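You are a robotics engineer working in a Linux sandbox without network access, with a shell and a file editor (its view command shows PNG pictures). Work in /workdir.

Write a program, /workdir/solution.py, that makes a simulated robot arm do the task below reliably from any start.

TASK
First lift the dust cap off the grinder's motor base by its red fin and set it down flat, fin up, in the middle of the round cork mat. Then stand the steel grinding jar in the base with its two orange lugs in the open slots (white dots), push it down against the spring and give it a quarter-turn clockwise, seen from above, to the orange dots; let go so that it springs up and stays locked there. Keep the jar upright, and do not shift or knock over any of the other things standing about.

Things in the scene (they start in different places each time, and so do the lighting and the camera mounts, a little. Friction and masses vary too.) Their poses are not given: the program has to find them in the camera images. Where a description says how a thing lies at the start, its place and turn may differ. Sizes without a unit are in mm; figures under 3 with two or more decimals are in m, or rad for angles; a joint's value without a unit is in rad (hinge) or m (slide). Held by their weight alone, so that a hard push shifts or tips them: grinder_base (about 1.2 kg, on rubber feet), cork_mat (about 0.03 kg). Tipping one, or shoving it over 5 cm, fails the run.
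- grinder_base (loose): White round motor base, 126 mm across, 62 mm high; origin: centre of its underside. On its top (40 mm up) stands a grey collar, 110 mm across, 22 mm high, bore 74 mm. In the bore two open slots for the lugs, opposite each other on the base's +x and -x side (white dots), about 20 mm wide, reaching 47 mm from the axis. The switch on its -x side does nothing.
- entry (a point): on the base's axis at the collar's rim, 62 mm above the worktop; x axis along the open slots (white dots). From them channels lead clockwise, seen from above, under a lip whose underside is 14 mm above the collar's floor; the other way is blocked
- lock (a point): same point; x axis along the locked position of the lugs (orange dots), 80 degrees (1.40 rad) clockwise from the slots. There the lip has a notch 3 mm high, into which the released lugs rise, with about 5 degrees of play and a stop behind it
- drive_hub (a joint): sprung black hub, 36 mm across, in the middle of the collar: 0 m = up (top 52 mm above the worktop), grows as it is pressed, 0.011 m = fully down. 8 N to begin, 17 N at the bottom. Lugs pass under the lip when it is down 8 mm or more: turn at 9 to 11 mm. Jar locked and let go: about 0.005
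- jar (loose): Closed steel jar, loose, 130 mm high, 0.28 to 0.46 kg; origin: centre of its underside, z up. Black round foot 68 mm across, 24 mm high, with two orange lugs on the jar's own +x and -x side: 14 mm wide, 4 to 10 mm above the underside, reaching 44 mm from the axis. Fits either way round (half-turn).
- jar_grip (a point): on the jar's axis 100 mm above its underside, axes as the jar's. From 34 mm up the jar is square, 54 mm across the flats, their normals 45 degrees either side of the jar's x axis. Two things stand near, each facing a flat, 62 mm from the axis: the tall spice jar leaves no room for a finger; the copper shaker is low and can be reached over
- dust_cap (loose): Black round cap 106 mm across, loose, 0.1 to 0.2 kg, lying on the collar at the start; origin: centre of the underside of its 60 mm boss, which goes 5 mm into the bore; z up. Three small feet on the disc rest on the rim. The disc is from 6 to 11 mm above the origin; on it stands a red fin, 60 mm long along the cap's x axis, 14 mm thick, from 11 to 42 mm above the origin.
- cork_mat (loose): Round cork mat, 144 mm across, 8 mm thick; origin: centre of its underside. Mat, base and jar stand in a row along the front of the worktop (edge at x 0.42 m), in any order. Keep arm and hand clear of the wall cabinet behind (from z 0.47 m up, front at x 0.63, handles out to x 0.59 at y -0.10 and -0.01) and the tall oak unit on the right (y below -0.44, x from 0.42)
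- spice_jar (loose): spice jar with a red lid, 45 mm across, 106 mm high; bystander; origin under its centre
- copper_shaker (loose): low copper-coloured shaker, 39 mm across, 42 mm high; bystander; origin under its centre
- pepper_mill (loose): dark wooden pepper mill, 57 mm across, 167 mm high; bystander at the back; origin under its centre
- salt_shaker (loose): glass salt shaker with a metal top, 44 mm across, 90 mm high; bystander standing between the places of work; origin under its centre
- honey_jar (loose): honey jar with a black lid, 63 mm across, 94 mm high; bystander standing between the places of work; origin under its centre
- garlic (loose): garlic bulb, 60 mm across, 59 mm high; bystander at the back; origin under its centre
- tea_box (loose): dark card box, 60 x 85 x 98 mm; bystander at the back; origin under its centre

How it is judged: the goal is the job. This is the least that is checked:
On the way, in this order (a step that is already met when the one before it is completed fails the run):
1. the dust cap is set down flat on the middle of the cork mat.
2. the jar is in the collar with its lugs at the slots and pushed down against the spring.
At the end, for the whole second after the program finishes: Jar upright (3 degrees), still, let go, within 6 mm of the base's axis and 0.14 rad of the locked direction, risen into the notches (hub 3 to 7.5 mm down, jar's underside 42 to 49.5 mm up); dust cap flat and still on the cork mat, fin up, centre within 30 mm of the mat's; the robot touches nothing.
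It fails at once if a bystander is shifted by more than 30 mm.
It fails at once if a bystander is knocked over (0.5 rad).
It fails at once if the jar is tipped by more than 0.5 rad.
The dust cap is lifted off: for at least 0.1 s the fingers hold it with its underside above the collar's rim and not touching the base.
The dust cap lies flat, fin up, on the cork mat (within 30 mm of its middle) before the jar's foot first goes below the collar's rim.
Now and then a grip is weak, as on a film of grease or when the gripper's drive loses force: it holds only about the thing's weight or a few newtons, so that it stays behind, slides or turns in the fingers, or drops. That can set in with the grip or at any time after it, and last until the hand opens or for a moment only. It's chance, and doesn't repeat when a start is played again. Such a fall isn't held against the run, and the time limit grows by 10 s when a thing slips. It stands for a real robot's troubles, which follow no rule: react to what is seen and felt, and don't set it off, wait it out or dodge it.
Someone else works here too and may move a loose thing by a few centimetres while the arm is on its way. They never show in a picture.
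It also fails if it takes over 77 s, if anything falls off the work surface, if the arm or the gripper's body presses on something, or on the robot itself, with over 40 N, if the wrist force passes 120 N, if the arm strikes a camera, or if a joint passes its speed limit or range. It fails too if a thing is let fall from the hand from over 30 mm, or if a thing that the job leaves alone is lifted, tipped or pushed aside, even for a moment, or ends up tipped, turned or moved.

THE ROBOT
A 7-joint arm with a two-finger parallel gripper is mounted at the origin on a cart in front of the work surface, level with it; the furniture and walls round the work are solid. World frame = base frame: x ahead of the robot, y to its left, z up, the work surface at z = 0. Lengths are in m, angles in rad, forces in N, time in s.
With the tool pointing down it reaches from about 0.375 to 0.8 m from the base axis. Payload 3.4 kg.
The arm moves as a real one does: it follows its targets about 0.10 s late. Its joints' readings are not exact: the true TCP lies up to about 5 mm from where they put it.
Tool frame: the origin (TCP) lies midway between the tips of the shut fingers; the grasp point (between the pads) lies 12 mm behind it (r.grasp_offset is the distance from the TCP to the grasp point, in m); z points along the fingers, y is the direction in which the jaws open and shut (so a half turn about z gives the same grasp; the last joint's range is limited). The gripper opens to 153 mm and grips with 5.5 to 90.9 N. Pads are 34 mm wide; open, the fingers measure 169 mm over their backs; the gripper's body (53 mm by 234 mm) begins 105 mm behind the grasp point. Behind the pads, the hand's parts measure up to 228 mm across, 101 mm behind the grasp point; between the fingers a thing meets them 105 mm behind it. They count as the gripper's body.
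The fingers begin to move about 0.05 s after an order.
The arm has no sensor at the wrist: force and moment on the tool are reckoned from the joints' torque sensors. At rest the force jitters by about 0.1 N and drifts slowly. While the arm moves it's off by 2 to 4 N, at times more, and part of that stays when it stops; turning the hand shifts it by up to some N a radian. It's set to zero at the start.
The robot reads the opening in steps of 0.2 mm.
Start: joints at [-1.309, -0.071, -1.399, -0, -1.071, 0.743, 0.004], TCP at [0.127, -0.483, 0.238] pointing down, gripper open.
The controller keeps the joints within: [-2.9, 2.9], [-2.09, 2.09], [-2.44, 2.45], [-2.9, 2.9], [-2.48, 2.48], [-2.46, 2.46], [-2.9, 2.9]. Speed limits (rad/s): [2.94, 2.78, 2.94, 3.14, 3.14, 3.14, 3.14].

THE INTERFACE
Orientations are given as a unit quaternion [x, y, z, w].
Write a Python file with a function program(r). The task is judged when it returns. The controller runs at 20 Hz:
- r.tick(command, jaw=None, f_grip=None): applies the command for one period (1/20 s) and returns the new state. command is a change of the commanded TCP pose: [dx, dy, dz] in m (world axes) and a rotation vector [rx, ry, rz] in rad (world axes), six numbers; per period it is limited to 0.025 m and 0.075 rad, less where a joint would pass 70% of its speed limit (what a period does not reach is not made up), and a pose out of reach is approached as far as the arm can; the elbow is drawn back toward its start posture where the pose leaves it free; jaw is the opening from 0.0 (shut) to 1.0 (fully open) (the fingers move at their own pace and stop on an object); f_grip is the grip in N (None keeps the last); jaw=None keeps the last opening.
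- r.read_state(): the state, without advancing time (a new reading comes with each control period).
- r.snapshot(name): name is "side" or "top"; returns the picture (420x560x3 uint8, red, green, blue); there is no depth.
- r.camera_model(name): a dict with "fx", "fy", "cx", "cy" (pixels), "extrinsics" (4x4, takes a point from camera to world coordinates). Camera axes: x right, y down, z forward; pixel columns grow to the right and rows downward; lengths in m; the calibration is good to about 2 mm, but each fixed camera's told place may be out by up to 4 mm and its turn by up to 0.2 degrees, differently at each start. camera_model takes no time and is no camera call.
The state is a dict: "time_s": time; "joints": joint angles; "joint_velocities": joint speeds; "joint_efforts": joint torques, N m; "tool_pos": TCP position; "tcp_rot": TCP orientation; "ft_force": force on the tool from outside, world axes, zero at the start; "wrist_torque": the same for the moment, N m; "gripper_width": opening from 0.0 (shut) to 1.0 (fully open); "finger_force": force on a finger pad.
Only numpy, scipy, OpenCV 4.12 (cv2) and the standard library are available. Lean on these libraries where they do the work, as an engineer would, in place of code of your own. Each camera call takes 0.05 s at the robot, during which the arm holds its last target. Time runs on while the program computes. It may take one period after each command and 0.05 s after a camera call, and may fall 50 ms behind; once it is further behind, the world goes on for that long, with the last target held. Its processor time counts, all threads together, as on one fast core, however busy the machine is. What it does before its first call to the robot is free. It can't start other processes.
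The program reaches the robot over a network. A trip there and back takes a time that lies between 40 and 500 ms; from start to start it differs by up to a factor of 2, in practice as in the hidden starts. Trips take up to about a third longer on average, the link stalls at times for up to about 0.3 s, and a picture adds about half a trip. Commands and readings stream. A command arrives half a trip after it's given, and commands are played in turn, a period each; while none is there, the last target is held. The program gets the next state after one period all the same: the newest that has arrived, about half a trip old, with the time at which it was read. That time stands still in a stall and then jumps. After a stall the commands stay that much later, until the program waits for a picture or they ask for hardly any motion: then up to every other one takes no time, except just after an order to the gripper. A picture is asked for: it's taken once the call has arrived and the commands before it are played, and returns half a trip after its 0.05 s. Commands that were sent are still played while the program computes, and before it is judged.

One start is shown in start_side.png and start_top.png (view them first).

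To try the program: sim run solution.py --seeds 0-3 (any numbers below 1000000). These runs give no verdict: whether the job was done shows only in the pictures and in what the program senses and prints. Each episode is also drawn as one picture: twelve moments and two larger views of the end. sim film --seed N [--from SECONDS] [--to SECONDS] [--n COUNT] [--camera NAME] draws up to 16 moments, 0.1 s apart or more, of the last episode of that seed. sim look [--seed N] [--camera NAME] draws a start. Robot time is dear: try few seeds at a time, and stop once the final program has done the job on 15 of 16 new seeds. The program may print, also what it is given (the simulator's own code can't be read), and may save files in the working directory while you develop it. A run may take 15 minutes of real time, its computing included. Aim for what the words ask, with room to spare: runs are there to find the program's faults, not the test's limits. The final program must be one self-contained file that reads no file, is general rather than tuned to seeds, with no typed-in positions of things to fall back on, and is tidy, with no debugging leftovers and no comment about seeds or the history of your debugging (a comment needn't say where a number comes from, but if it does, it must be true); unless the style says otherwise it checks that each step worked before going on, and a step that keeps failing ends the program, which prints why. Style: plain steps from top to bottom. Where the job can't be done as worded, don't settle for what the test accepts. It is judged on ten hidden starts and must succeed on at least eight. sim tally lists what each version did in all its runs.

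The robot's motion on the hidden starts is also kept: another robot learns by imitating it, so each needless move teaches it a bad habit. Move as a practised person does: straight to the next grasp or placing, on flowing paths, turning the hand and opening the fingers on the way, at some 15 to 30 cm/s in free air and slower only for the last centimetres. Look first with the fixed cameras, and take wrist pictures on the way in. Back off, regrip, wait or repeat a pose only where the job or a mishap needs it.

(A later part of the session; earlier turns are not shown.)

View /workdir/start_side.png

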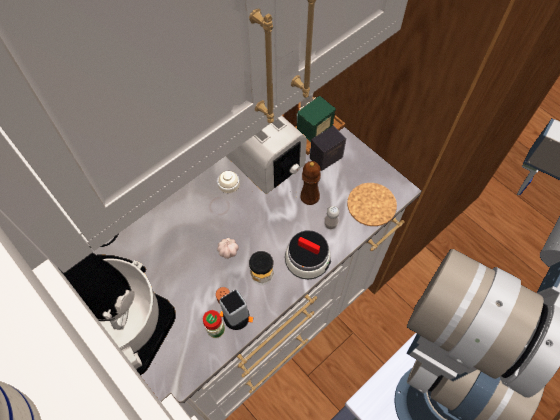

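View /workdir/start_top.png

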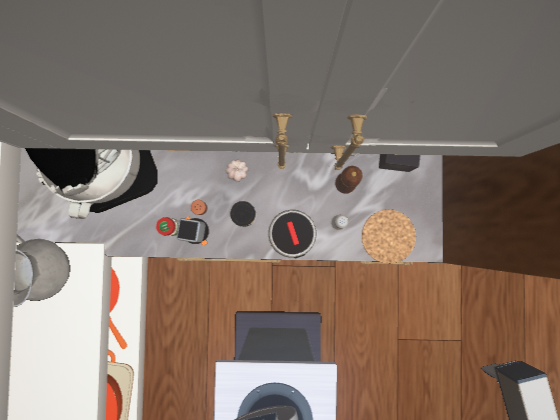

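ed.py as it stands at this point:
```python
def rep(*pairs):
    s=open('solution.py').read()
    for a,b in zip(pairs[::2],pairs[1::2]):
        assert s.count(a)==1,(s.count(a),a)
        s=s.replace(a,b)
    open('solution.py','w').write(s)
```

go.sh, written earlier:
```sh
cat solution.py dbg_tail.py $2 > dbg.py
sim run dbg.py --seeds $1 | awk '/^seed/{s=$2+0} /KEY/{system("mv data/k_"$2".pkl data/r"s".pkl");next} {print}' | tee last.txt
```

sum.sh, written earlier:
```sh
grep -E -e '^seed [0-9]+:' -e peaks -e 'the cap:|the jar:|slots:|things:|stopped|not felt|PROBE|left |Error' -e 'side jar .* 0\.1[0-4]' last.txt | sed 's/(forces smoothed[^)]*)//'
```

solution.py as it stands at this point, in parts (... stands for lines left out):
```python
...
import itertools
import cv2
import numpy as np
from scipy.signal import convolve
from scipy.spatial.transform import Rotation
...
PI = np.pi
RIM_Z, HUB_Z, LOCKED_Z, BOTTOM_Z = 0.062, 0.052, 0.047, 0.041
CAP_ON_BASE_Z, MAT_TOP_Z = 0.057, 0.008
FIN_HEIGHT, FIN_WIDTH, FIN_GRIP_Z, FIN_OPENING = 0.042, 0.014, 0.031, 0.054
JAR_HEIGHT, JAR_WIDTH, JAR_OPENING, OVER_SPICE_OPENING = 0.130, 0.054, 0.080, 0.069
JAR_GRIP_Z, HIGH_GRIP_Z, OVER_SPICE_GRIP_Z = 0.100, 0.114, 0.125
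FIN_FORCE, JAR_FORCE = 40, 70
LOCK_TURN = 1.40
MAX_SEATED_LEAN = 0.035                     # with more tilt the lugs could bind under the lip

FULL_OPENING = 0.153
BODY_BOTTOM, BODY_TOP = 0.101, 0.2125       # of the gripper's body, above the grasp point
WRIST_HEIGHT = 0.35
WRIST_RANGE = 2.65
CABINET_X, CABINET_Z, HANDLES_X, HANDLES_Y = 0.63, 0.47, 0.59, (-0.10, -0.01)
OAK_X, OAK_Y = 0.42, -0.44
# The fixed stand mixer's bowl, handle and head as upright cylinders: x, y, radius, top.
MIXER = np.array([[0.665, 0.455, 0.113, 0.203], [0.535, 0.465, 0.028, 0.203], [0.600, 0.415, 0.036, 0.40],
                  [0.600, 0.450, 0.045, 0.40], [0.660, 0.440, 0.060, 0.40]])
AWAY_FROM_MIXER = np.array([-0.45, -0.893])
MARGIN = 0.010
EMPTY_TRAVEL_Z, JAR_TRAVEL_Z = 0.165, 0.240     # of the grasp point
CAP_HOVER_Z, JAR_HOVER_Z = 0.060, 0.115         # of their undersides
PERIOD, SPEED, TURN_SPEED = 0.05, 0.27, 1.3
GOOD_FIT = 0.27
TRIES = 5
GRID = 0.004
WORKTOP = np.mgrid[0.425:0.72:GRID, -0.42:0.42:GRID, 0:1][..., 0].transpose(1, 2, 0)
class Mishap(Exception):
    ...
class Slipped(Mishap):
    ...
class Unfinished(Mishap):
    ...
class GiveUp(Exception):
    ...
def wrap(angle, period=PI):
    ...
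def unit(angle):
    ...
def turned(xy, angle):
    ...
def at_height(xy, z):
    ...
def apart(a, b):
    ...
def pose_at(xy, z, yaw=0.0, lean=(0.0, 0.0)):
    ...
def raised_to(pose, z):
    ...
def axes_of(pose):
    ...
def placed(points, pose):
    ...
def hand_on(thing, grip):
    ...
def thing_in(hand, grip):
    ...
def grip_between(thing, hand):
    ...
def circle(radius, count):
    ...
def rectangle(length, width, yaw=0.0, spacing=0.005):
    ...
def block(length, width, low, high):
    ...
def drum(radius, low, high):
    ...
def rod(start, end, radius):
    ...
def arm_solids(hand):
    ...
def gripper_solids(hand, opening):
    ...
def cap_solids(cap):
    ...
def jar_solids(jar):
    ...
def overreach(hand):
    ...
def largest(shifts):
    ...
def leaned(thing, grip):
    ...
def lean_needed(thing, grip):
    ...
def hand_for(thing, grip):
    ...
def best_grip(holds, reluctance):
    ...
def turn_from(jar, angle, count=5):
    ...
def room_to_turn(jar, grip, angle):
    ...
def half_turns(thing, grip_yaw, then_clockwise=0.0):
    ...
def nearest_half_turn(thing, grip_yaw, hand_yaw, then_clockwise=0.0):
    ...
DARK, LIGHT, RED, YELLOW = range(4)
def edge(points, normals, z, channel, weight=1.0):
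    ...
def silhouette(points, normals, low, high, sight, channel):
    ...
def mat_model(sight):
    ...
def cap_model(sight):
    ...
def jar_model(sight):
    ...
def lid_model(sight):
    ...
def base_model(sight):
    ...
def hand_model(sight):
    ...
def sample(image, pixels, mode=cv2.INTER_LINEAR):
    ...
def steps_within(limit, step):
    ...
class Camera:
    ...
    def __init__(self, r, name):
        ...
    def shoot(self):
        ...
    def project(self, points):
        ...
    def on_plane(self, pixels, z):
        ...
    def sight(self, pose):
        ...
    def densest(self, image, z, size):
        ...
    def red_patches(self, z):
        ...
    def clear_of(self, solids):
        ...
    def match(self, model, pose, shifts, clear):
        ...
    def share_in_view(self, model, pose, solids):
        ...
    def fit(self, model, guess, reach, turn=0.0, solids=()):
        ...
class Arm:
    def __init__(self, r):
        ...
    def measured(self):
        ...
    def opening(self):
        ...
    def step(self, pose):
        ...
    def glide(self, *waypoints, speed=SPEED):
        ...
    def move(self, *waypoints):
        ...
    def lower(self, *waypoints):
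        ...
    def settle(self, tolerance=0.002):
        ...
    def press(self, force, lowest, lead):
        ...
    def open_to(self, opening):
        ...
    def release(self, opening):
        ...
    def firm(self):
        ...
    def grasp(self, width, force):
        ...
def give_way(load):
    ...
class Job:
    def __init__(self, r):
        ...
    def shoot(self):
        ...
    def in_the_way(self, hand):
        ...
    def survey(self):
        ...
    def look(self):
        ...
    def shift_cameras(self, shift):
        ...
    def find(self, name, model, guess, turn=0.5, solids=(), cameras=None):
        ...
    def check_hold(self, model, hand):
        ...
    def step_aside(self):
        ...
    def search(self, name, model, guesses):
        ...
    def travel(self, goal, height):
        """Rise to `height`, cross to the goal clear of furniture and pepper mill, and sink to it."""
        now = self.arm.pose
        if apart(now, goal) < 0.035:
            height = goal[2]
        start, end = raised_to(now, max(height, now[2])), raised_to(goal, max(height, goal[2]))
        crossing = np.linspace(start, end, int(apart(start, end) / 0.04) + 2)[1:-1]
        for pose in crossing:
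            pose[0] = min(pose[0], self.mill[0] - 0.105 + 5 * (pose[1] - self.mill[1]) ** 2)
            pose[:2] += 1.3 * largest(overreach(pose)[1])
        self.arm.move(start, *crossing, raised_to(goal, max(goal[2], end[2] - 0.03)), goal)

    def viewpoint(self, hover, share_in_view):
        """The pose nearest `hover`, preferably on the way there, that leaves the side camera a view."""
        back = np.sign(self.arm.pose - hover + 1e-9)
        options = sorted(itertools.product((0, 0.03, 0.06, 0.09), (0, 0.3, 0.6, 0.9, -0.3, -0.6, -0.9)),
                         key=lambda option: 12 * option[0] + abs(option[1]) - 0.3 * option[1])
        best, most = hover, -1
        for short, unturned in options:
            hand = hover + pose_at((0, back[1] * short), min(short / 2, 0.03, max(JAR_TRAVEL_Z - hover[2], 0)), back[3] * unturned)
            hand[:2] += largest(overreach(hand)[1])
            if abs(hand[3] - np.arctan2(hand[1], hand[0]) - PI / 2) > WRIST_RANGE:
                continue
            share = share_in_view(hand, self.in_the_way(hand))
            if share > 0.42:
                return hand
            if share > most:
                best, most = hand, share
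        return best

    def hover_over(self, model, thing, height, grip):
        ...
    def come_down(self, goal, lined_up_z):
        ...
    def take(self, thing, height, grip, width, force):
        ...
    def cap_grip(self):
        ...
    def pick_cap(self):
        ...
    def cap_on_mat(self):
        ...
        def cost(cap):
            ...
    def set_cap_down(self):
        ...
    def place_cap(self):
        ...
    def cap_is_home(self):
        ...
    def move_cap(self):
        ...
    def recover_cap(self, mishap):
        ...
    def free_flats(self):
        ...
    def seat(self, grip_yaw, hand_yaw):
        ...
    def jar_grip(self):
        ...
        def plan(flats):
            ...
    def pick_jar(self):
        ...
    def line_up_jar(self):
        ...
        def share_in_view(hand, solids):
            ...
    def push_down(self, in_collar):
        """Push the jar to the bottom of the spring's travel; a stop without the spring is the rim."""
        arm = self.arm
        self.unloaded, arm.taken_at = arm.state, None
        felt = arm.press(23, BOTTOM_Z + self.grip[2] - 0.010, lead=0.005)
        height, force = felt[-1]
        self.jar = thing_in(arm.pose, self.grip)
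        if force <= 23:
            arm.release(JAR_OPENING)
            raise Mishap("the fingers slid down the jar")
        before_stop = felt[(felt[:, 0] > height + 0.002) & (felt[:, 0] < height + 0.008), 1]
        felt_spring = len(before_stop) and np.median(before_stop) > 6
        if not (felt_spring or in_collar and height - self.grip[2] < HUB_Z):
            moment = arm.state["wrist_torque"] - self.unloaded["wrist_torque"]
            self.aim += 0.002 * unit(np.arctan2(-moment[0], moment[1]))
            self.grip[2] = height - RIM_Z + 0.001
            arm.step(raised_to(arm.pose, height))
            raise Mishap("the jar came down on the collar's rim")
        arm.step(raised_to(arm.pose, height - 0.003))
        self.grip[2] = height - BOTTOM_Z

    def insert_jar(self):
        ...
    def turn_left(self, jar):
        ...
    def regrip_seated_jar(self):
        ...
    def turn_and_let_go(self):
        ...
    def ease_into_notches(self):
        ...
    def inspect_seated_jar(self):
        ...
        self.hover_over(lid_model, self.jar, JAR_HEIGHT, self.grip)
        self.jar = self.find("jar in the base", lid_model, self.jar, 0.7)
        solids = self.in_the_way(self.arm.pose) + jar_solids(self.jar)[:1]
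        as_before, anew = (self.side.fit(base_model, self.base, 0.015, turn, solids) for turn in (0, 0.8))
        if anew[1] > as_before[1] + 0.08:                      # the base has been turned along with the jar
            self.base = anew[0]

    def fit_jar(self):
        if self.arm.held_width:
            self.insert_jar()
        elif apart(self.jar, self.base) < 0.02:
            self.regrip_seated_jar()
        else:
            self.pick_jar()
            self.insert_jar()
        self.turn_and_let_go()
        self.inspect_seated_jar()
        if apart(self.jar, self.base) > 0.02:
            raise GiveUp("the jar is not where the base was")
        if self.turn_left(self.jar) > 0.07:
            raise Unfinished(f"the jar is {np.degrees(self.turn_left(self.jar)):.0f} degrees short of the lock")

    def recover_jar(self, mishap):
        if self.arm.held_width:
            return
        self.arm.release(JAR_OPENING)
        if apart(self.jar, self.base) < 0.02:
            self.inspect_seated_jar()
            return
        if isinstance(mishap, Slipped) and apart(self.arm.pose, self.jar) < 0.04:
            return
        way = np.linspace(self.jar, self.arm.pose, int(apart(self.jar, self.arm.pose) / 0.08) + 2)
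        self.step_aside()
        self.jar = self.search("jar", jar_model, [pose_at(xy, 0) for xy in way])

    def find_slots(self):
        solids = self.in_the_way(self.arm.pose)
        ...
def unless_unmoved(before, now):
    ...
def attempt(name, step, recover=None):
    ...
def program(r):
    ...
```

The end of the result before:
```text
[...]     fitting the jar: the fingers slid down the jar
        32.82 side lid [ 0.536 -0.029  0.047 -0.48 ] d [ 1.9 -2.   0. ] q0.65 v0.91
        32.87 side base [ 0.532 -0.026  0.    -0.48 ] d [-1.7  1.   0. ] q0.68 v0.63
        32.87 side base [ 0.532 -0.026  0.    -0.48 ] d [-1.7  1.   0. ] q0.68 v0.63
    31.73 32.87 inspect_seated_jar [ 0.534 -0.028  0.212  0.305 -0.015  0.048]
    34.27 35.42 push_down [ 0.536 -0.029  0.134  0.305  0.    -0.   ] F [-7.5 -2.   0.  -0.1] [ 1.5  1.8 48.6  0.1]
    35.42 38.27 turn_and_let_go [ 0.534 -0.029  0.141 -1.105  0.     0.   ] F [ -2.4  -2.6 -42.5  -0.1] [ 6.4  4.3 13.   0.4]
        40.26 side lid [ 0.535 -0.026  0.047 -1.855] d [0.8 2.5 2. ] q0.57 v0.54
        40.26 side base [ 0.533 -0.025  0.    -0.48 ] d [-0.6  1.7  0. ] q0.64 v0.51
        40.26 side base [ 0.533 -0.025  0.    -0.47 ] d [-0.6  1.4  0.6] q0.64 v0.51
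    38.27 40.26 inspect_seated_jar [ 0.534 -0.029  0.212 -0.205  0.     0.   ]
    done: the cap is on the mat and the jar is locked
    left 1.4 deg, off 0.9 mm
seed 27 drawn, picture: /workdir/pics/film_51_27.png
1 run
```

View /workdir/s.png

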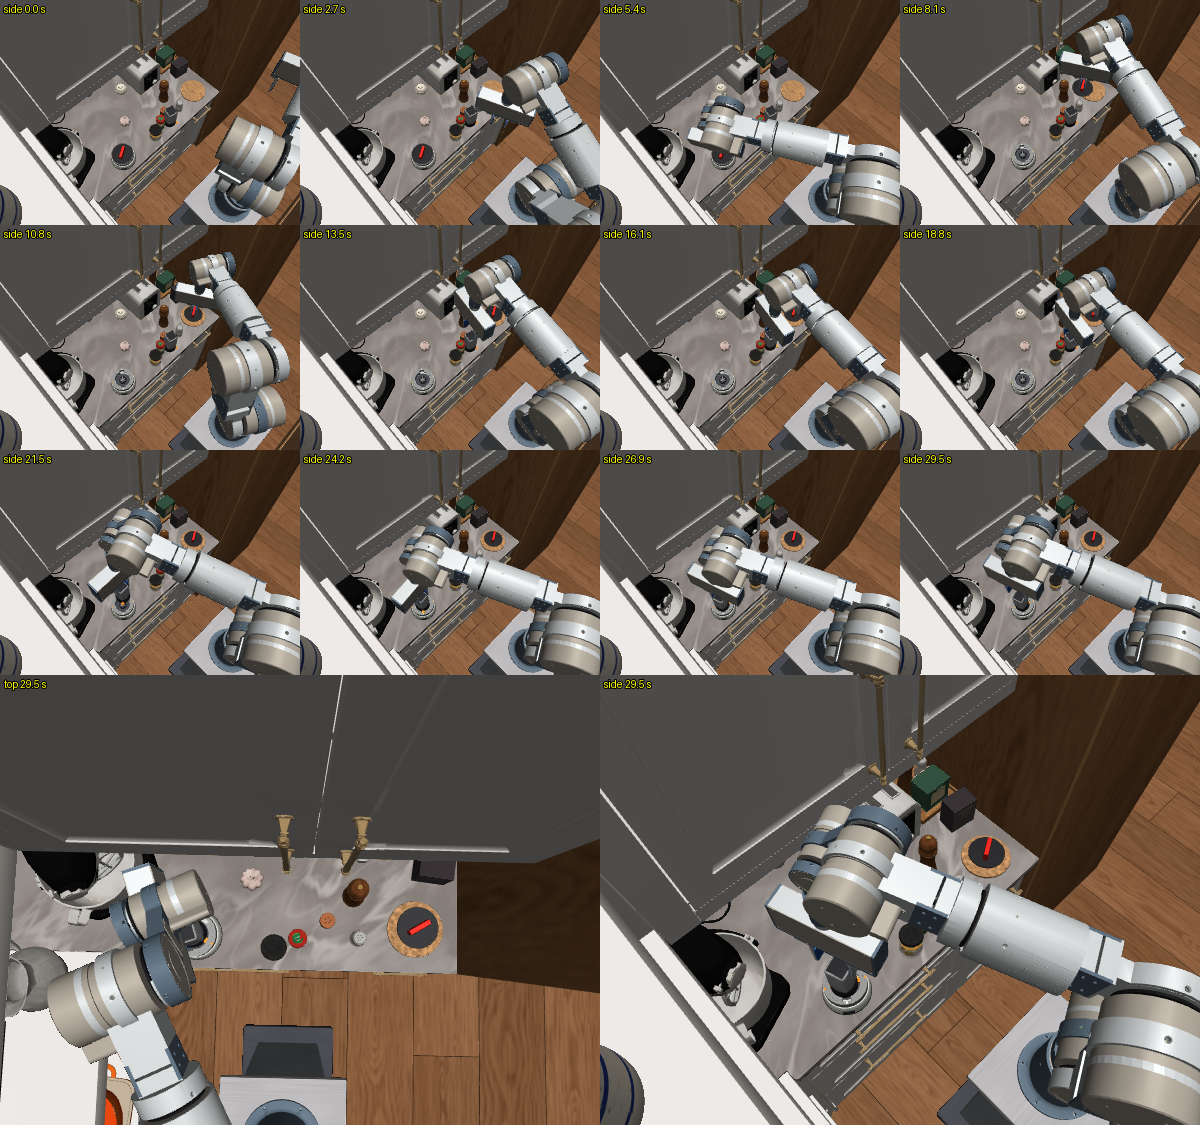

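```bash
cd /workdir; cat > t9.py <<'E'
import pickle,sys,itertools
from solution import *
np.set_printoptions(precision=1,suppress=True,linewidth=200)
for seed,phase,depth in [(s,'probe',.0115) for s in(4,5,6,8,9)]+[(26,'push_down',.1)]:
  log=pickle.load(open(f'data/r{seed}.pkl','rb'))[1]
  for ph,g in itertools.groupby(log,lambda l:l[2]):
    if ph==phase:
        g=list(g);c,s,_=g[-1];free=[x[1] for x in g if x[1]['ft_force'][2]-g[0][1]['ft_force'][2]<4][-6:]
        F=s['ft_force']-np.mean([x['ft_force'] for x in free],0);T=s['wrist_torque']-np.mean([x['wrist_torque'] for x in free],0)
        o=f'{seed} {F}'
        for L in(.2,.22,.24,.26):
            m=T+np.cross((L+depth)*axes_of(c)[:,2]*1 if phase=='probe' else L*axes_of(c)[:,2]+[0,0,depth],F);o+=f'  {np.array([-m[1],m[0]])/F[2]*1e3}'
        print(o)
E
python3 t9.py
```

```text
4 [-0.6  1.9 28.4]  [-8.1  5.1]  [-7.7  3.8]  [-7.3  2.5]  [-6.9  1.1]
5 [-2.7 -1.9 26.8]  [-13.6  -2.1]  [-11.6  -0.7]  [-9.6  0.7]  [-7.5  2.2]
6 [-1.5 -0.6 27.6]  [-11.1   8.4]  [-10.    8.9]  [-9.   9.3]  [-7.9  9.7]
8 [-4.1  0.6 28.2]  [ 2.  12.1]  [ 4.9 11.7]  [ 7.9 11.3]  [10.8 10.9]
9 [-3.3  1.5 25.7]  [-9.4 -7.2]  [-6.9 -8.4]  [-4.4 -9.6]  [ -1.8 -10.8]
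26 [-7.7  7.3 39.2]  [ 11.9 -21.7]  [ 15.3 -23.5]  [ 18.7 -25.3]  [ 22.1 -27. ]
26 [-7.1  3.  26.1]  [25.2  1. ]  [30.1  0.6]  [35.   0.2]  [40.  -0.2]
26 [-7.2  2.2 26.2]  [30.   5.9]  [34.9  6.1]  [39.9  6.4]  [44.9  6.6]
26 [-4.8  3.9 25.8]  [12.8 14.5]  [15.9 13.3]  [19.1 12.2]  [22.2 11.1]
26 [-6.6  5.1 26.8]  [ 29.2 -18.6]  [ 33.6 -20.5]  [ 38.  -22.4]  [ 42.4 -24.3]
```

```bash
cd /workdir; python3 - <<'E'
from ed import rep
s=open('solution.py').read()
def between(a,b): return s[s.index(a):s.index(b)]
rep("""            moment = arm.state["wrist_torque"] - self.unloaded["wrist_torque"]
            self.aim += 0.002 * unit(np.arctan2(-moment[0], moment[1]))
""","""            load, moment = (arm.state[key] - self.unloaded[key] for key in ("ft_force", "wrist_torque"))
            moment += np.cross(FLANGE_HEIGHT * axes_of(arm.pose)[:, 2] + [0, 0, self.grip[2]], load)
            self.aim += 0.0025 * unit(np.arctan2(-moment[0], moment[1]))      # away from the side that touched
""",
"WRIST_HEIGHT = 0.35","FLANGE_HEIGHT, WRIST_HEIGHT = 0.24, 0.35    # likewise",
"(0, 0.03, 0.06, 0.09), (0","(0, 0.03, 0.06, 0.09, -0.03, -0.06), (0",
"12 * option[0] + abs","14 * abs(option[0]) - 2 * option[0] + abs",
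"min(short / 2, 0.03","min(abs(short) / 2, 0.03",
"end[2] - 0.03","end[2] - 0.02",
between("    def fit_jar(","    def recover_jar("),'''    def jar_in_base(self):
        return apart(self.jar, self.base) < 0.02 and not self.arm.held_width

    def jar_is_locked(self):
        return self.jar_in_base() and self.turn_left(self.jar) < 0.07

    def fit_jar(self):
        if self.jar_is_locked():
            return
        if self.jar_in_base():
            self.regrip_seated_jar()
        else:
            if not self.arm.held_width:
                self.pick_jar()
            self.insert_jar()
        self.turn_and_let_go()
        self.inspect_seated_jar()
        if not self.jar_in_base():
            raise GiveUp("the jar is not where the base was")
        if not self.jar_is_locked():
            raise Unfinished(f"the jar is {np.degrees(self.turn_left(self.jar)):.0f} degrees short of the lock")

''',
"""        if apart(self.jar, self.base) < 0.02:
            self.inspect""","""        if self.jar_in_base():
            self.inspect""",
"""for xy in way])
""","""for xy in way])
        if self.jar_in_base():                                 # its lugs are hidden, and must be in the slots
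            self.jar[3] = self.base[3] + wrap(self.jar[3] - self.base[3], PI / 2)
""")
s=open('solution.py').read().replace('turn_left','turn_to_go');open('solution.py','w').write(s)
E
sed -i 's/turn_left/turn_to_go/' dbg_tail.py
cat > i3.py <<'E'
_pd=Job.push_down
def _c(s,in_collar):
    if not hasattr(s,'x'):
        s.x=1;a=s.arm;a.jaw=.45
        for i in range(8):a.step(a.pose)
        a.move(a.pose+[0,0,.04,0,0,0]);a.jaw=0
        for i in range(20):a.step(a.pose)
    _pd(s,in_collar)
Job.push_down=_c
E
bash go.sh 26-26 i1.py >/dev/null; bash sum.sh; bash go.sh 28-28 i3.py >/dev/null; bash sum.sh; sed -n '/- moving$/,$p' solution.py
```

```text
seed 26: ran (29.54 s, 0.72 s of it while the program computed)
  peaks : {'wrist_N': 43.51, 'joint_speed': 0.54}
        16.07 side jar [ 0.498 -0.314  0.116 -0.525] d [0.5 0.8 0. ] q0.57 v0.68
    fitting the jar: the jar came down on the collar's rim
        18.80 side jar [ 0.497 -0.312  0.114 -0.525] d [0.5 0.6 0. ] q0.57 v0.68
    fitting the jar: the jar came down on the collar's rim
        21.48 side jar [ 0.497 -0.312  0.114 -0.525] d [0.6 0.3 0. ] q0.58 v0.68
    left 2.9 deg, off 1.6 mm
seed 28: ran (29.67 s, 1.5 s of it while the program computed)
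  peaks : {'wrist_N': 40.78, 'joint_speed': 0.36}
        14.88 side jar [ 0.496 -0.291  0.116  3.862] d [-1.4  1.7  0. ] q0.58 v0.69
    fitting the jar: it slipped out of the fingers
        21.44 side jar [ 0.492 -0.278  0.105  0.72 ] d [-2.8  0.9  0. ] q0.01 v1.00
    left 0.6 deg, off 2.3 mm
# ---------------------------------------------------------------- moving

class Arm:
    def __init__(self, r):
        self.r = r
        self.state = r.read_state()
        self.pose = self.measured()
        self.jaw = self.force = None
        self.held_width = self.held_force = self.taken_at = None

    def measured(self):
        axes = Rotation.from_quat(self.state["tcp_rot"]).as_matrix()
        return np.r_[self.state["tool_pos"] - self.r.grasp_offset * axes[:, 2],
                     np.arctan2(axes[1, 1], axes[0, 1]), -axes[:2, 2]]

    def opening(self):
        return self.state["gripper_width"] * FULL_OPENING

    def step(self, pose):
        """Command a pose for one period, watching that what is held stays held."""
        before, after = axes_of(self.pose), axes_of(pose)
        shift = pose[:3] - self.pose[:3] - self.r.grasp_offset * (after - before)[:, 2]
        turn = Rotation.from_matrix(after @ before.T).as_rotvec()
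        self.state = self.r.tick([*shift, *turn], self.jaw, self.force)
        self.pose = np.array(pose)
        self.jaw = self.force = None
        if self.held_width and self.opening() < self.held_width - 0.005:
            self.held_width = self.taken_at = None
            self.move(raised_to(self.pose, max(self.pose[2], min(self.measured()[2] + 0.012, JAR_TRAVEL_Z))))
            raise Slipped("it slipped out of the fingers")

    def glide(self, *waypoints, speed=SPEED):
        """Poses, a period apart, through the waypoints, with rounded corners and gentle ends."""
        corners = np.array([self.pose, *waypoints])
        legs = np.diff(corners, axis=0)
        durations = np.max([np.linalg.norm(legs[:, :3], axis=1) / speed, abs(legs[:, 3]) / TURN_SPEED,
                            np.linalg.norm(legs[:, 4:], axis=1) / 0.4], axis=0)
        times = np.r_[0, np.cumsum(durations + 1e-6)]
        ticks = np.linspace(0, times[-1], int(times[-1] / PERIOD) + 2)
        steps = np.diff([np.interp(ticks, times, column) for column in corners.T]).T
        window = np.hanning(np.clip(len(ticks) + 4, 6, 12))[1:-1, None]
        return self.pose + np.cumsum(convolve(steps, window / window.sum(), method="direct"), axis=0)

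    def move(self, *waypoints):
        """Move through free air; a thing just being lifted is put back if the grip slackens."""
        slack = 0
        for pose in self.glide(*waypoints):
            self.step(pose)
            if self.taken_at is not None and apart(pose, self.taken_at) > 0.003:
                self.taken_at = None
            slack = slack + 1 if self.taken_at is not None and not self.firm() else 0
            if slack > 2:
                self.settle()
                self.press(6, self.taken_at[2] + 0.003, lead=0.008)
                self.held_width = None
                raise Slipped("the grip slackened")

    def lower(self, *waypoints):
        """Move down through free air; draw back if something is in the way."""
        start, unloaded = self.pose, self.state["ft_force"][2]
        for pose in self.glide(*waypoints, speed=0.18):
            self.step(pose)
            if self.state["ft_force"][2] - unloaded > 15:
                self.step(raised_to(self.pose, min(self.measured()[2], self.pose[2] + 0.015)))
                self.move(raised_to(self.pose, start[2]))
                raise Mishap("something was in the way")

    def settle(self, tolerance=0.002):
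        for _ in range(16):
            self.step(self.pose)
            if (np.linalg.norm((self.measured() - self.pose)[:3]) < tolerance
                    and abs(self.state["joint_velocities"]).max() < 0.04):
                break

    def press(self, force, lowest, lead):
        """Sink until pushed back with this force or down to `lowest`; returns (height, force) rows.

        The target keeps about `lead` below the measured height, which bounds the force however late readings are.
        """
        unloaded, felt = self.state["ft_force"].copy(), []
        for _ in range(120):
            height, load = self.measured()[2], self.state["ft_force"] - unloaded
            felt.append((height, load[2]))
            if load[2] > force or height < lowest:
                break
            z = np.clip(height - lead - 0.00012 * max(load[2], 0), self.pose[2] - 0.22 * lead, self.pose[2])
            self.step(raised_to(self.pose, z) + pose_at(give_way(load), 0))
        return np.array(felt)

    def open_to(self, opening):
        self.jaw, self.held_width, self.taken_at = opening / FULL_OPENING, None, None

    def release(self, opening):
        self.open_to(opening)
        for _ in range(30):
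            self.step(self.pose)
            if self.opening() > opening - 0.012:
                return
        raise GiveUp("the fingers do not open")

    def firm(self):
        """Whether the pads press as ordered; they read less while a leaning hand squares a thing up."""
        return self.state["finger_force"] > (0.93 if self.pose[4:] @ self.pose[4:] < 0.02 ** 2 else 0.7) * self.held_force

    def grasp(self, width, force):
        self.jaw, self.force, self.held_force = 0.0, force, force
        shut_since = np.inf
        for _ in range(30):
            self.step(self.pose)
            if self.firm() and abs(self.opening() - width) < 0.003:
                self.held_width, self.taken_at = width, self.pose
                return
            if self.opening() < width + 0.003:
                shut_since = min(shut_since, self.state["time_s"])
            if self.state["time_s"] > shut_since + 0.25:
                break
        problem = Slipped if abs(self.opening() - width) < 0.003 else Mishap
        raise problem(f"no firm grip: {self.state['finger_force']:.0f} N at {1000 * self.opening():.0f} mm")


def give_way(load):
    """The sideways step that eases a force too large to be the sensors' error."""
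    return np.clip(4e-5 * (load[:2] - np.clip(load[:2], -5, 5)), -0.0004, 0.0004)


# ---------------------------------------------------------------- the job

class Job:
    def __init__(self, r):
        self.arm = Arm(r)
        self.top, self.side = Camera(r, "top"), Camera(r, "side")
        self.cap = self.mat = self.jar = self.base = self.spice = self.mill = None
        self.grip = self.unloaded = None
        self.aim = np.zeros(2)

    # -- looking

    def shoot(self):
        self.top.shoot()
        self.side.shoot()

    def in_the_way(self, hand):
        return (arm_solids(hand) + gripper_solids(hand, self.arm.opening())
                + [drum(0.023, 0.0, 0.106) + [*self.spice, 0]])

    def survey(self):
        """Find everything, and shift the two cameras to agree with each other."""
        self.shoot()
        reds = self.top.red_patches(0.1)
        if len(reds) < 2:
            raise Mishap("cannot see both the red fin and the spice jar")
        self.spice = reds[-1]
        self.mill = self.top.densest(self.top.brown, 0.085, 0.06)
        cork = self.top.densest(self.top.channels[YELLOW], MAT_TOP_Z, 0.144)
        from_top, from_side = [], []
        for name, model, guess, reach, turn in (("cap", cap_model, pose_at(reds[0], CAP_ON_BASE_Z), 0.008, PI / 2),
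                                                ("mat", mat_model, pose_at(cork, 0), 0.025, 0),
                                                ("jar", jar_model, pose_at(self.spice, 0), 0.068, PI / 2)):
            above, quality = self.top.fit(model, guess, reach, turn)
            aslant, side_quality = self.side.fit(model, above, 0.018, min(turn, 0.05))
            if min(quality, side_quality) < GOOD_FIT:
                raise Mishap(f"cannot see the {name}")
            from_top.append(above)
            from_side.append(aslant)
        self.cap, self.mat, self.jar = np.add(from_top, from_side) / 2
        self.base = pose_at(self.cap, 0)
        half_gap = np.subtract(from_side, from_top).mean(0)[:2] / 2
        self.top.place[:2] += half_gap
        self.side.place[:2] -= half_gap
        self.spice = self.spice + half_gap

    def look(self):
        """Take a side picture with the hand at rest, and align the cameras with the hand in it."""
        self.arm.settle()
        self.side.shoot()
        self.arm.state = self.arm.r.read_state()
        hand = np.r_[self.arm.measured()[:3], self.arm.pose[3:]]
        seen, quality = self.side.fit(hand_model, hand, 0.012, solids=arm_solids(hand))
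        if quality > 1.4 * GOOD_FIT:
            self.shift_cameras((hand - seen)[:2])
        return hand

    def shift_cameras(self, shift):
        self.top.place[:2] += shift
        self.side.place[:2] += shift

    def find(self, name, model, guess, turn=0.5, solids=(), cameras=None):
        """A thing's pose in the latest pictures, allowing for its having been moved a little."""
        solids = self.in_the_way(self.arm.pose) + list(solids)
        fits = [camera.fit(model, guess, 0.05, turn, solids) for camera in cameras or [self.side]]
        pose, quality = max(fits, key=lambda fit: fit[1])
        if quality < GOOD_FIT:
            raise Mishap(f"cannot see the {name}")
        return pose

    def check_hold(self, model, hand):
        """Correct the grip by where the thing in the fingers is seen."""
        expected = thing_in(hand, self.grip)
        seen, quality = self.side.fit(model, expected, 0.025, solids=self.in_the_way(hand))
        if quality < GOOD_FIT:
            return
        error, sight = (seen - expected)[:2], self.side.sight(expected)
        if error @ sight / np.linalg.norm(sight) > 0.007:      # it has slid down in the fingers
            slid = error @ sight / (sight @ sight)
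            self.grip[2] += slid
            error = error - slid * sight
        across_pads = error @ unit(hand[3]) * unit(hand[3])    # the jaws centre it, so this is the camera's
        self.shift_cameras(-across_pads)
        self.grip[:2] -= turned(error - across_pads, -expected[3])

    def step_aside(self):
        """Clear both cameras' view and take pictures."""
        aside = pose_at(0.44 * unit(-0.85), 0.24, PI / 2 - 0.85)
        self.travel(aside, aside[2])
        self.arm.settle()
        self.shoot()

    def search(self, name, model, guesses):
        """Find a lost thing near one of the guesses; its height comes from the two lines of sight."""
        above, quality = max((self.top.fit(model, guess, 0.05, PI / 2) for guess in guesses), key=lambda fit: fit[1])
        ray = pose_at(self.top.sight(above), 1.0)
        aslant, side_quality = max((self.side.fit(model, above + (z - above[2]) * ray, 0.005)
                                    for z in np.arange(0, 0.11, 0.015)), key=lambda fit: fit[1])
        if min(quality, side_quality) < GOOD_FIT:
            raise GiveUp(f"the {name} is not standing upright anywhere in view")
        above = above + (aslant[2] - above[2]) * ray
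        parallax = self.top.sight(above) - self.side.sight(aslant)
        rise = (aslant - above)[:2] @ parallax / (parallax @ parallax)
        return above + max(rise, -above[2]) * ray

    # -- getting about

    def travel(self, goal, height):
        """Rise to `height`, cross to the goal clear of furniture and pepper mill, and sink to it."""
        now = self.arm.pose
        if apart(now, goal) < 0.035:
            height = goal[2]
        start, end = raised_to(now, max(height, now[2])), raised_to(goal, max(height, goal[2]))
        crossing = np.linspace(start, end, int(apart(start, end) / 0.04) + 2)[1:-1]
        for pose in crossing:
            pose[0] = min(pose[0], self.mill[0] - 0.105 + 5 * (pose[1] - self.mill[1]) ** 2)
            pose[:2] += 1.3 * largest(overreach(pose)[1])
        self.arm.move(start, *crossing, raised_to(goal, max(goal[2], end[2] - 0.02)), goal)

    def viewpoint(self, hover, share_in_view):
        """The pose nearest `hover`, preferably on the way there, that leaves the side camera a view."""
        back = np.sign(self.arm.pose - hover + 1e-9)
        options = sorted(itertools.product((0, 0.03, 0.06, 0.09, -0.03, -0.06), (0, 0.3, 0.6, 0.9, -0.3, -0.6, -0.9)),
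                         key=lambda option: 14 * abs(option[0]) - 2 * option[0] + abs(option[1]) - 0.3 * option[1])
        best, most = hover, -1
        for short, unturned in options:
            hand = hover + pose_at((0, back[1] * short), min(abs(short) / 2, 0.03, max(JAR_TRAVEL_Z - hover[2], 0)), back[3] * unturned)
            hand[:2] += largest(overreach(hand)[1])
            if abs(hand[3] - np.arctan2(hand[1], hand[0]) - PI / 2) > WRIST_RANGE:
                continue
            share = share_in_view(hand, self.in_the_way(hand))
            if share > 0.42:
                return hand
            if share > most:
                best, most = hand, share
        return best

    def hover_over(self, model, thing, height, grip):
        """Bring the empty hand over a thing and take a picture."""
        hover = raised_to(hand_for(thing, grip), max(thing[2] + height + 0.035, 0.135))
        hand = self.viewpoint(hover, lambda hand, solids: self.side.share_in_view(model, thing, solids))
        self.travel(hand, max(EMPTY_TRAVEL_Z, hover[2]))
        self.look()

    def come_down(self, goal, lined_up_z):
        """Line up over the goal while sinking to `lined_up_z`, and go on straight down."""
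        above = raised_to(goal, min(lined_up_z, self.arm.pose[2]))
        halfway = (self.arm.pose + above) / 2
        halfway[:2] += largest(overreach(halfway)[1])
        self.arm.lower(halfway, above, goal)

    def take(self, thing, height, grip, width, force):
        hand = hand_for(thing, grip)
        self.come_down(hand, thing[2] + height + 0.03)
        self.arm.grasp(width, force)
        self.grip = grip_between(thing, hand)

    # -- the cap

    def cap_grip(self):
        """Across the fin; askew where there is no room for that, since the jaws then turn the cap."""
        poses = [self.cap, pose_at(self.mat, MAT_TOP_Z, self.cap[3])]
        cramped = lean_needed(self.cap, pose_at((0, 0), FIN_GRIP_Z, PI / 2)) > 0.06
        skews = steps_within(0.5, 0.25) if cramped else [0]
        return best_grip([(FIN_GRIP_Z, PI / 2 + skew, 0.15, poses, 0.1 * abs(skew)) for skew in skews], 0.4)

    def pick_cap(self):
        arm = self.arm
        swing = np.arctan2(self.cap[1], self.cap[0]) - np.arctan2(arm.pose[1], arm.pose[0])
        self.cap = nearest_half_turn(self.cap, PI / 2, arm.pose[3] + swing)
        arm.open_to(FIN_OPENING)
        self.hover_over(cap_model, self.cap, FIN_HEIGHT, self.cap_grip())
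        self.cap = unless_unmoved(self.cap, self.find("cap", cap_model, self.cap))
        if apart(self.cap, self.base) < 0.06 and self.cap[2] > BOTTOM_Z:
            self.base[:2] = self.cap[:2]
        self.take(self.cap, FIN_HEIGHT, self.cap_grip(), FIN_WIDTH, FIN_FORCE)
        self.cap[3] = arm.pose[3] - PI / 2
        self.grip = grip_between(self.cap, arm.pose)

    def cap_on_mat(self):
        """The cap's pose on the mat that takes little turning, is in view and spares the pepper mill."""
        def cost(cap):
            hand = hand_for(cap, self.grip)
            to_mill = abs(turned(self.mill - placed(np.array([0, 0, BODY_BOTTOM]), hand)[:2], -hand[3]))
            mill_gap = np.linalg.norm(np.maximum(to_mill - [0.117, 0.027], 0))
            turning = abs(hand[3] - self.arm.pose[3])
            tilt = np.linalg.norm(thing_in(hand, self.grip)[4:])
            hidden = max(0.3 - self.side.share_in_view(cap_model, cap, self.in_the_way(hand)), 0)
            return turning + 8 * tilt + 8 * hidden + 200 * max(0.055 - mill_gap, 0)

        now = self.arm.pose[3] - self.grip[3]
        return min((nearest_half_turn(pose_at(self.mat, MAT_TOP_Z, now + turn), self.grip[3], self.arm.pose[3])
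                    for turn in steps_within(1.5, 0.25)), key=cost)

    def set_cap_down(self):
        """Lower the cap until it is felt to stand, let go, and see where cap and mat are."""
        arm = self.arm
        down = hand_for(self.cap, self.grip)
        self.come_down(raised_to(down, down[2] + 0.006), down[2] + 0.045)
        height = arm.press(6, MAT_TOP_Z + FIN_GRIP_Z - 0.010, lead=0.0035)[-1, 0]
        arm.step(raised_to(arm.pose, height - 0.0005))
        arm.release(FIN_OPENING)
        self.shoot()
        self.cap = self.find("cap", cap_model, self.cap, 0.1)
        self.mat = self.find("mat", mat_model, self.mat, 0, cap_solids(self.cap))

    def place_cap(self):
        over_jar = (self.jar[1] - self.cap[1]) * (self.jar[1] - self.mat[1]) < 0.01
        goal = self.cap_on_mat()
        hover = hand_for(goal, self.grip) + pose_at((0, 0), CAP_HOVER_Z - MAT_TOP_Z)
        self.travel(hover, self.grip[2] + (0.16 if over_jar else 0.13))
        hand = self.look()
        self.check_hold(cap_model, hand)
        self.mat = self.find("mat", mat_model, self.mat, 0, cap_solids(thing_in(hand, self.grip)))
        self.cap = pose_at(self.mat, MAT_TOP_Z, goal[3]) if apart(goal, self.mat) < 0.008 else self.cap_on_mat()
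        self.set_cap_down()

    def cap_is_home(self):
        return apart(self.cap, self.mat) < 0.015 and not self.arm.held_width

    def move_cap(self):
        if self.cap_is_home():
            return
        if not self.arm.held_width:
            self.pick_cap()
        self.place_cap()
        if not self.cap_is_home():
            raise Unfinished("the cap is not in the middle of the mat")

    def recover_cap(self, mishap):
        if self.arm.held_width:
            return
        self.arm.release(FIN_OPENING)
        if isinstance(mishap, Slipped) and apart(self.arm.pose, self.cap) < 0.04 and not self.cap_is_home():
            return
        self.step_aside()
        fins = [xy for xy in self.top.red_patches(0.07) if apart(xy, self.spice) > 0.025]
        self.cap = self.search("cap", cap_model, [pose_at(xy, 0.03) for xy in fins] or [self.cap])
        self.mat = self.find("mat", mat_model, self.mat, 0, cameras=[self.top, self.side])

    # -- the jar

    def free_flats(self):
        """The jaws' direction, in the jar's frame, that keeps the fingers away from the spice jar."""
        return min((PI / 4, -PI / 4), key=lambda yaw: abs(unit(self.jar[3] + yaw) @ (self.spice - self.jar[:2])))

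    def seat(self, grip_yaw, hand_yaw):
        """The jar's pose when pushed down with its lugs in the slots."""
        return nearest_half_turn(raised_to(self.base, BOTTOM_Z), grip_yaw, hand_yaw, LOCK_TURN)

    def jar_grip(self):
        """Choose a grip that suits both the jar's place and the base, and open the fingers for it.

        The flats facing the spice jar are a last resort, and are then held above its lid.
        """
        def plan(flats):
            jars = [(jar, self.seat(flats, jar[3] + flats)) for jar in half_turns(self.jar, flats)]
            return min(jars, key=lambda poses: (1.2 * abs(poses[0][3] + flats - self.arm.pose[3])
                                                + abs(poses[1][3] - poses[0][3])))

        free = self.free_flats()
        plans = {flats: plan(flats) for flats in (free, -free)}
        holds = ((JAR_GRIP_Z, free, 0.3, 0), (HIGH_GRIP_Z, free, 0.3, 0.01), (OVER_SPICE_GRIP_Z, -free, 0.1, 0.055))
        for angle in (LOCK_TURN, 0):
            grip = best_grip([(height, flats, pitch, [plans[flats][0], *turn_from(plans[flats][1], angle)], penalty)
                              for height, flats, pitch, penalty in holds], 0.15)
            self.jar, seat = plans[grip[3]]
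            if room_to_turn(seat, grip, angle) == angle:
                break
        self.arm.open_to(OVER_SPICE_OPENING if grip[2] == OVER_SPICE_GRIP_Z else JAR_OPENING)
        return grip

    def pick_jar(self):
        grip = self.jar_grip()
        self.hover_over(jar_model, self.jar, JAR_HEIGHT, grip)
        expected, self.jar = self.jar, unless_unmoved(self.jar, self.find("jar", jar_model, self.jar))
        if apart(expected, self.jar) > 0.010 or expected[3] != self.jar[3]:
            grip = self.jar_grip()
        self.take(self.jar, JAR_HEIGHT, grip, JAR_WIDTH, JAR_FORCE)
        if grip[2] > JAR_GRIP_Z:                               # it hangs too low to round the corner
            self.arm.move(raised_to(self.arm.pose, JAR_TRAVEL_Z))

    def line_up_jar(self):
        """Bring the jar over the base and measure both in one picture."""
        def share_in_view(hand, solids):
            jar = thing_in(hand, self.grip)
            return min(self.side.share_in_view(jar_model, jar, solids),
                       self.side.share_in_view(base_model, self.base, solids + jar_solids(jar)))

        hover = hand_for(raised_to(self.seat(self.grip[3], self.arm.pose[3]), JAR_HOVER_Z), self.grip)
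        self.travel(self.viewpoint(hover, share_in_view), JAR_TRAVEL_Z)
        hand = self.look()
        self.check_hold(jar_model, hand)
        in_front = jar_solids(thing_in(hand, self.grip))
        self.base = unless_unmoved(self.base, self.find("base", base_model, self.base, solids=in_front))

    def push_down(self, in_collar):
        """Push the jar to the bottom of the spring's travel; a stop without the spring is the rim."""
        arm = self.arm
        self.unloaded, arm.taken_at = arm.state, None
        felt = arm.press(23, BOTTOM_Z + self.grip[2] - 0.010, lead=0.005)
        height, force = felt[-1]
        self.jar = thing_in(arm.pose, self.grip)
        if force <= 23:
            arm.release(JAR_OPENING)
            raise Mishap("the fingers slid down the jar")
        before_stop = felt[(felt[:, 0] > height + 0.002) & (felt[:, 0] < height + 0.008), 1]
        felt_spring = len(before_stop) and np.median(before_stop) > 6
        if not (felt_spring or in_collar and height - self.grip[2] < HUB_Z):
            load, moment = (arm.state[key] - self.unloaded[key] for key in ("ft_force", "wrist_torque"))
            moment += np.cross(FLANGE_HEIGHT * axes_of(arm.pose)[:, 2] + [0, 0, self.grip[2]], load)
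            self.aim += 0.0025 * unit(np.arctan2(-moment[0], moment[1]))      # away from the side that touched
            self.grip[2] = height - RIM_Z + 0.001
            arm.step(raised_to(arm.pose, height))
            raise Mishap("the jar came down on the collar's rim")
        arm.step(raised_to(arm.pose, height - 0.003))
        self.grip[2] = height - BOTTOM_Z

    def insert_jar(self):
        self.line_up_jar()
        entry = raised_to(self.seat(self.grip[3], self.arm.pose[3]), RIM_Z + 0.005) + pose_at(self.aim, 0)
        hand = hand_for(entry, self.grip)
        self.come_down(hand, hand[2] + (0.02 if apart(hand, self.arm.pose) < 0.02 else 0.05))
        self.arm.settle()
        self.push_down(in_collar=False)

    def turn_to_go(self, jar):
        """How much further clockwise the jar has to go."""
        return wrap(jar[3] - self.base[3] + LOCK_TURN / 2) + LOCK_TURN / 2

    def regrip_seated_jar(self):
        """Take the jar, standing in the collar, by the flats that leave most room to turn it."""
        angle = self.turn_to_go(self.jar)
        options = []
        for flats in (PI / 4, -PI / 4):
            jar = nearest_half_turn(self.jar, flats, self.arm.pose[3], angle)
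            for part in (1, 0.5):
                grip = best_grip([(JAR_GRIP_Z, flats, 0.3, turn_from(jar, part * angle), 0)], 0.1)
                merit = room_to_turn(jar, grip, angle) - 0.05 * abs(jar[3] + flats - self.arm.pose[3])
                options.append((merit, jar, grip))
        _, self.jar, grip = max(options, key=lambda option: option[0])
        self.take(self.jar, JAR_HEIGHT, grip, JAR_WIDTH, JAR_FORCE)
        self.push_down(in_collar=True)

    def turn_and_let_go(self):
        """Turn the pushed-down jar about its axis, as far towards the lock as there is room."""
        arm = self.arm
        start = thing_in(arm.pose, self.grip)
        angle = room_to_turn(start, self.grip, self.turn_to_go(start) + 0.01)
        eased, slack = np.zeros(6), 0
        for phase in np.linspace(0, PI, int(abs(angle) / 0.04) + 6)[1:]:
            self.jar = start + eased - pose_at((0, 0), 0, angle * (1 - np.cos(phase)) / 2)
            arm.step(hand_for(self.jar, self.grip))
            load = arm.state["ft_force"] - self.unloaded["ft_force"]
            eased += pose_at(give_way(load), np.clip(2e-5 * (load[2] - 22), -6e-5, 6e-5))
            slack = slack + 1 if load[2] < 7 or arm.opening() > JAR_WIDTH + 0.004 else 0
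            if slack > 3 or arm.state["wrist_torque"][2] - self.unloaded["wrist_torque"][2] > 1.5:
                break
        if self.turn_to_go(self.jar) < 0.1:
            self.ease_into_notches()
        else:
            arm.settle(tolerance=0.008)
        arm.release(JAR_OPENING)

    def ease_into_notches(self):
        """Ease off and feel the spring lift the jar past the lip; turn on a little if it does not."""
        arm = self.arm
        tilt = np.linalg.norm(thing_in(arm.pose, self.grip)[4:])
        past_lip = BOTTOM_Z + self.grip[2] + 0.004 - 0.06 * tilt
        for further in (0.0, 0.03, 0.03):
            arm.move(pose_at(arm.pose, past_lip, arm.pose[3] - further, arm.pose[4:]))
            for _ in range(10):
                arm.step(arm.pose)
                if arm.measured()[2] > past_lip and arm.state["ft_force"][2] > self.unloaded["ft_force"][2] + 5:
                    return
        print("the jar was not felt to rise into the notches")

    def inspect_seated_jar(self):
        """Lift the hand off the jar and see how jar and base are turned."""
        self.jar = pose_at(self.jar, LOCKED_Z, self.jar[3])
        self.hover_over(lid_model, self.jar, JAR_HEIGHT, self.grip)
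        self.jar = self.find("jar in the base", lid_model, self.jar, 0.7)
        solids = self.in_the_way(self.arm.pose) + jar_solids(self.jar)[:1]
        as_before, anew = (self.side.fit(base_model, self.base, 0.015, turn, solids) for turn in (0, 0.8))
        if anew[1] > as_before[1] + 0.08:                      # the base has been turned along with the jar
            self.base = anew[0]

    def jar_in_base(self):
        return apart(self.jar, self.base) < 0.02 and not self.arm.held_width

    def jar_is_locked(self):
        return self.jar_in_base() and self.turn_to_go(self.jar) < 0.07

    def fit_jar(self):
        if self.jar_is_locked():
            return
        if self.jar_in_base():
            self.regrip_seated_jar()
        else:
            if not self.arm.held_width:
                self.pick_jar()
            self.insert_jar()
        self.turn_and_let_go()
        self.inspect_seated_jar()
        if not self.jar_in_base():
            raise GiveUp("the jar is not where the base was")
        if not self.jar_is_locked():
            raise Unfinished(f"the jar is {np.degrees(self.turn_to_go(self.jar)):.0f} degrees short of the lock")

    def recover_jar(self, mishap):
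        if self.arm.held_width:
            return
        self.arm.release(JAR_OPENING)
        if self.jar_in_base():
            self.inspect_seated_jar()
            return
        if isinstance(mishap, Slipped) and apart(self.arm.pose, self.jar) < 0.04:
            return
        way = np.linspace(self.jar, self.arm.pose, int(apart(self.jar, self.arm.pose) / 0.08) + 2)
        self.step_aside()
        self.jar = self.search("jar", jar_model, [pose_at(xy, 0) for xy in way])
        if self.jar_in_base():                                 # its lugs are hidden, and must be in the slots
            self.jar[3] = self.base[3] + wrap(self.jar[3] - self.base[3], PI / 2)

    def find_slots(self):
        solids = self.in_the_way(self.arm.pose)
        camera = max((self.top, self.side), key=lambda camera: camera.share_in_view(base_model, self.base, solids))
        self.base = self.find("open base", base_model, self.base, PI / 2, cameras=[camera])


def unless_unmoved(before, now):
    """A thing's new pose; if it has not moved, its yaw stays as an earlier, fuller view gave it."""
    unmoved = apart(before, now) < 0.010 and abs(now[3] - before[3]) < 0.15
    return pose_at(now, now[2], before[3]) if unmoved else now


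def attempt(name, step, recover=None):
    """Do a step, recovering and trying again when it goes wrong."""
    last = None
    for _ in range(TRIES):
        try:
            if last and recover and not isinstance(last, Unfinished):
                recover(last)
            step()
            return
        except Mishap as mishap:
            print(f"{name}: {mishap}")
            last = mishap
    raise GiveUp(f"{name} failed {TRIES} times")


def program(r):
    job = Job(r)
    try:
        attempt("finding the things", job.survey)
        attempt("moving the cap", job.move_cap, job.recover_cap)
        attempt("finding the slots", job.find_slots, lambda mishap: job.step_aside())
        attempt("fitting the jar", job.fit_jar, job.recover_jar)
        print("done: the cap is on the mat and the jar is locked")
    except GiveUp as reason:
        print(f"stopped: {reason}")
```

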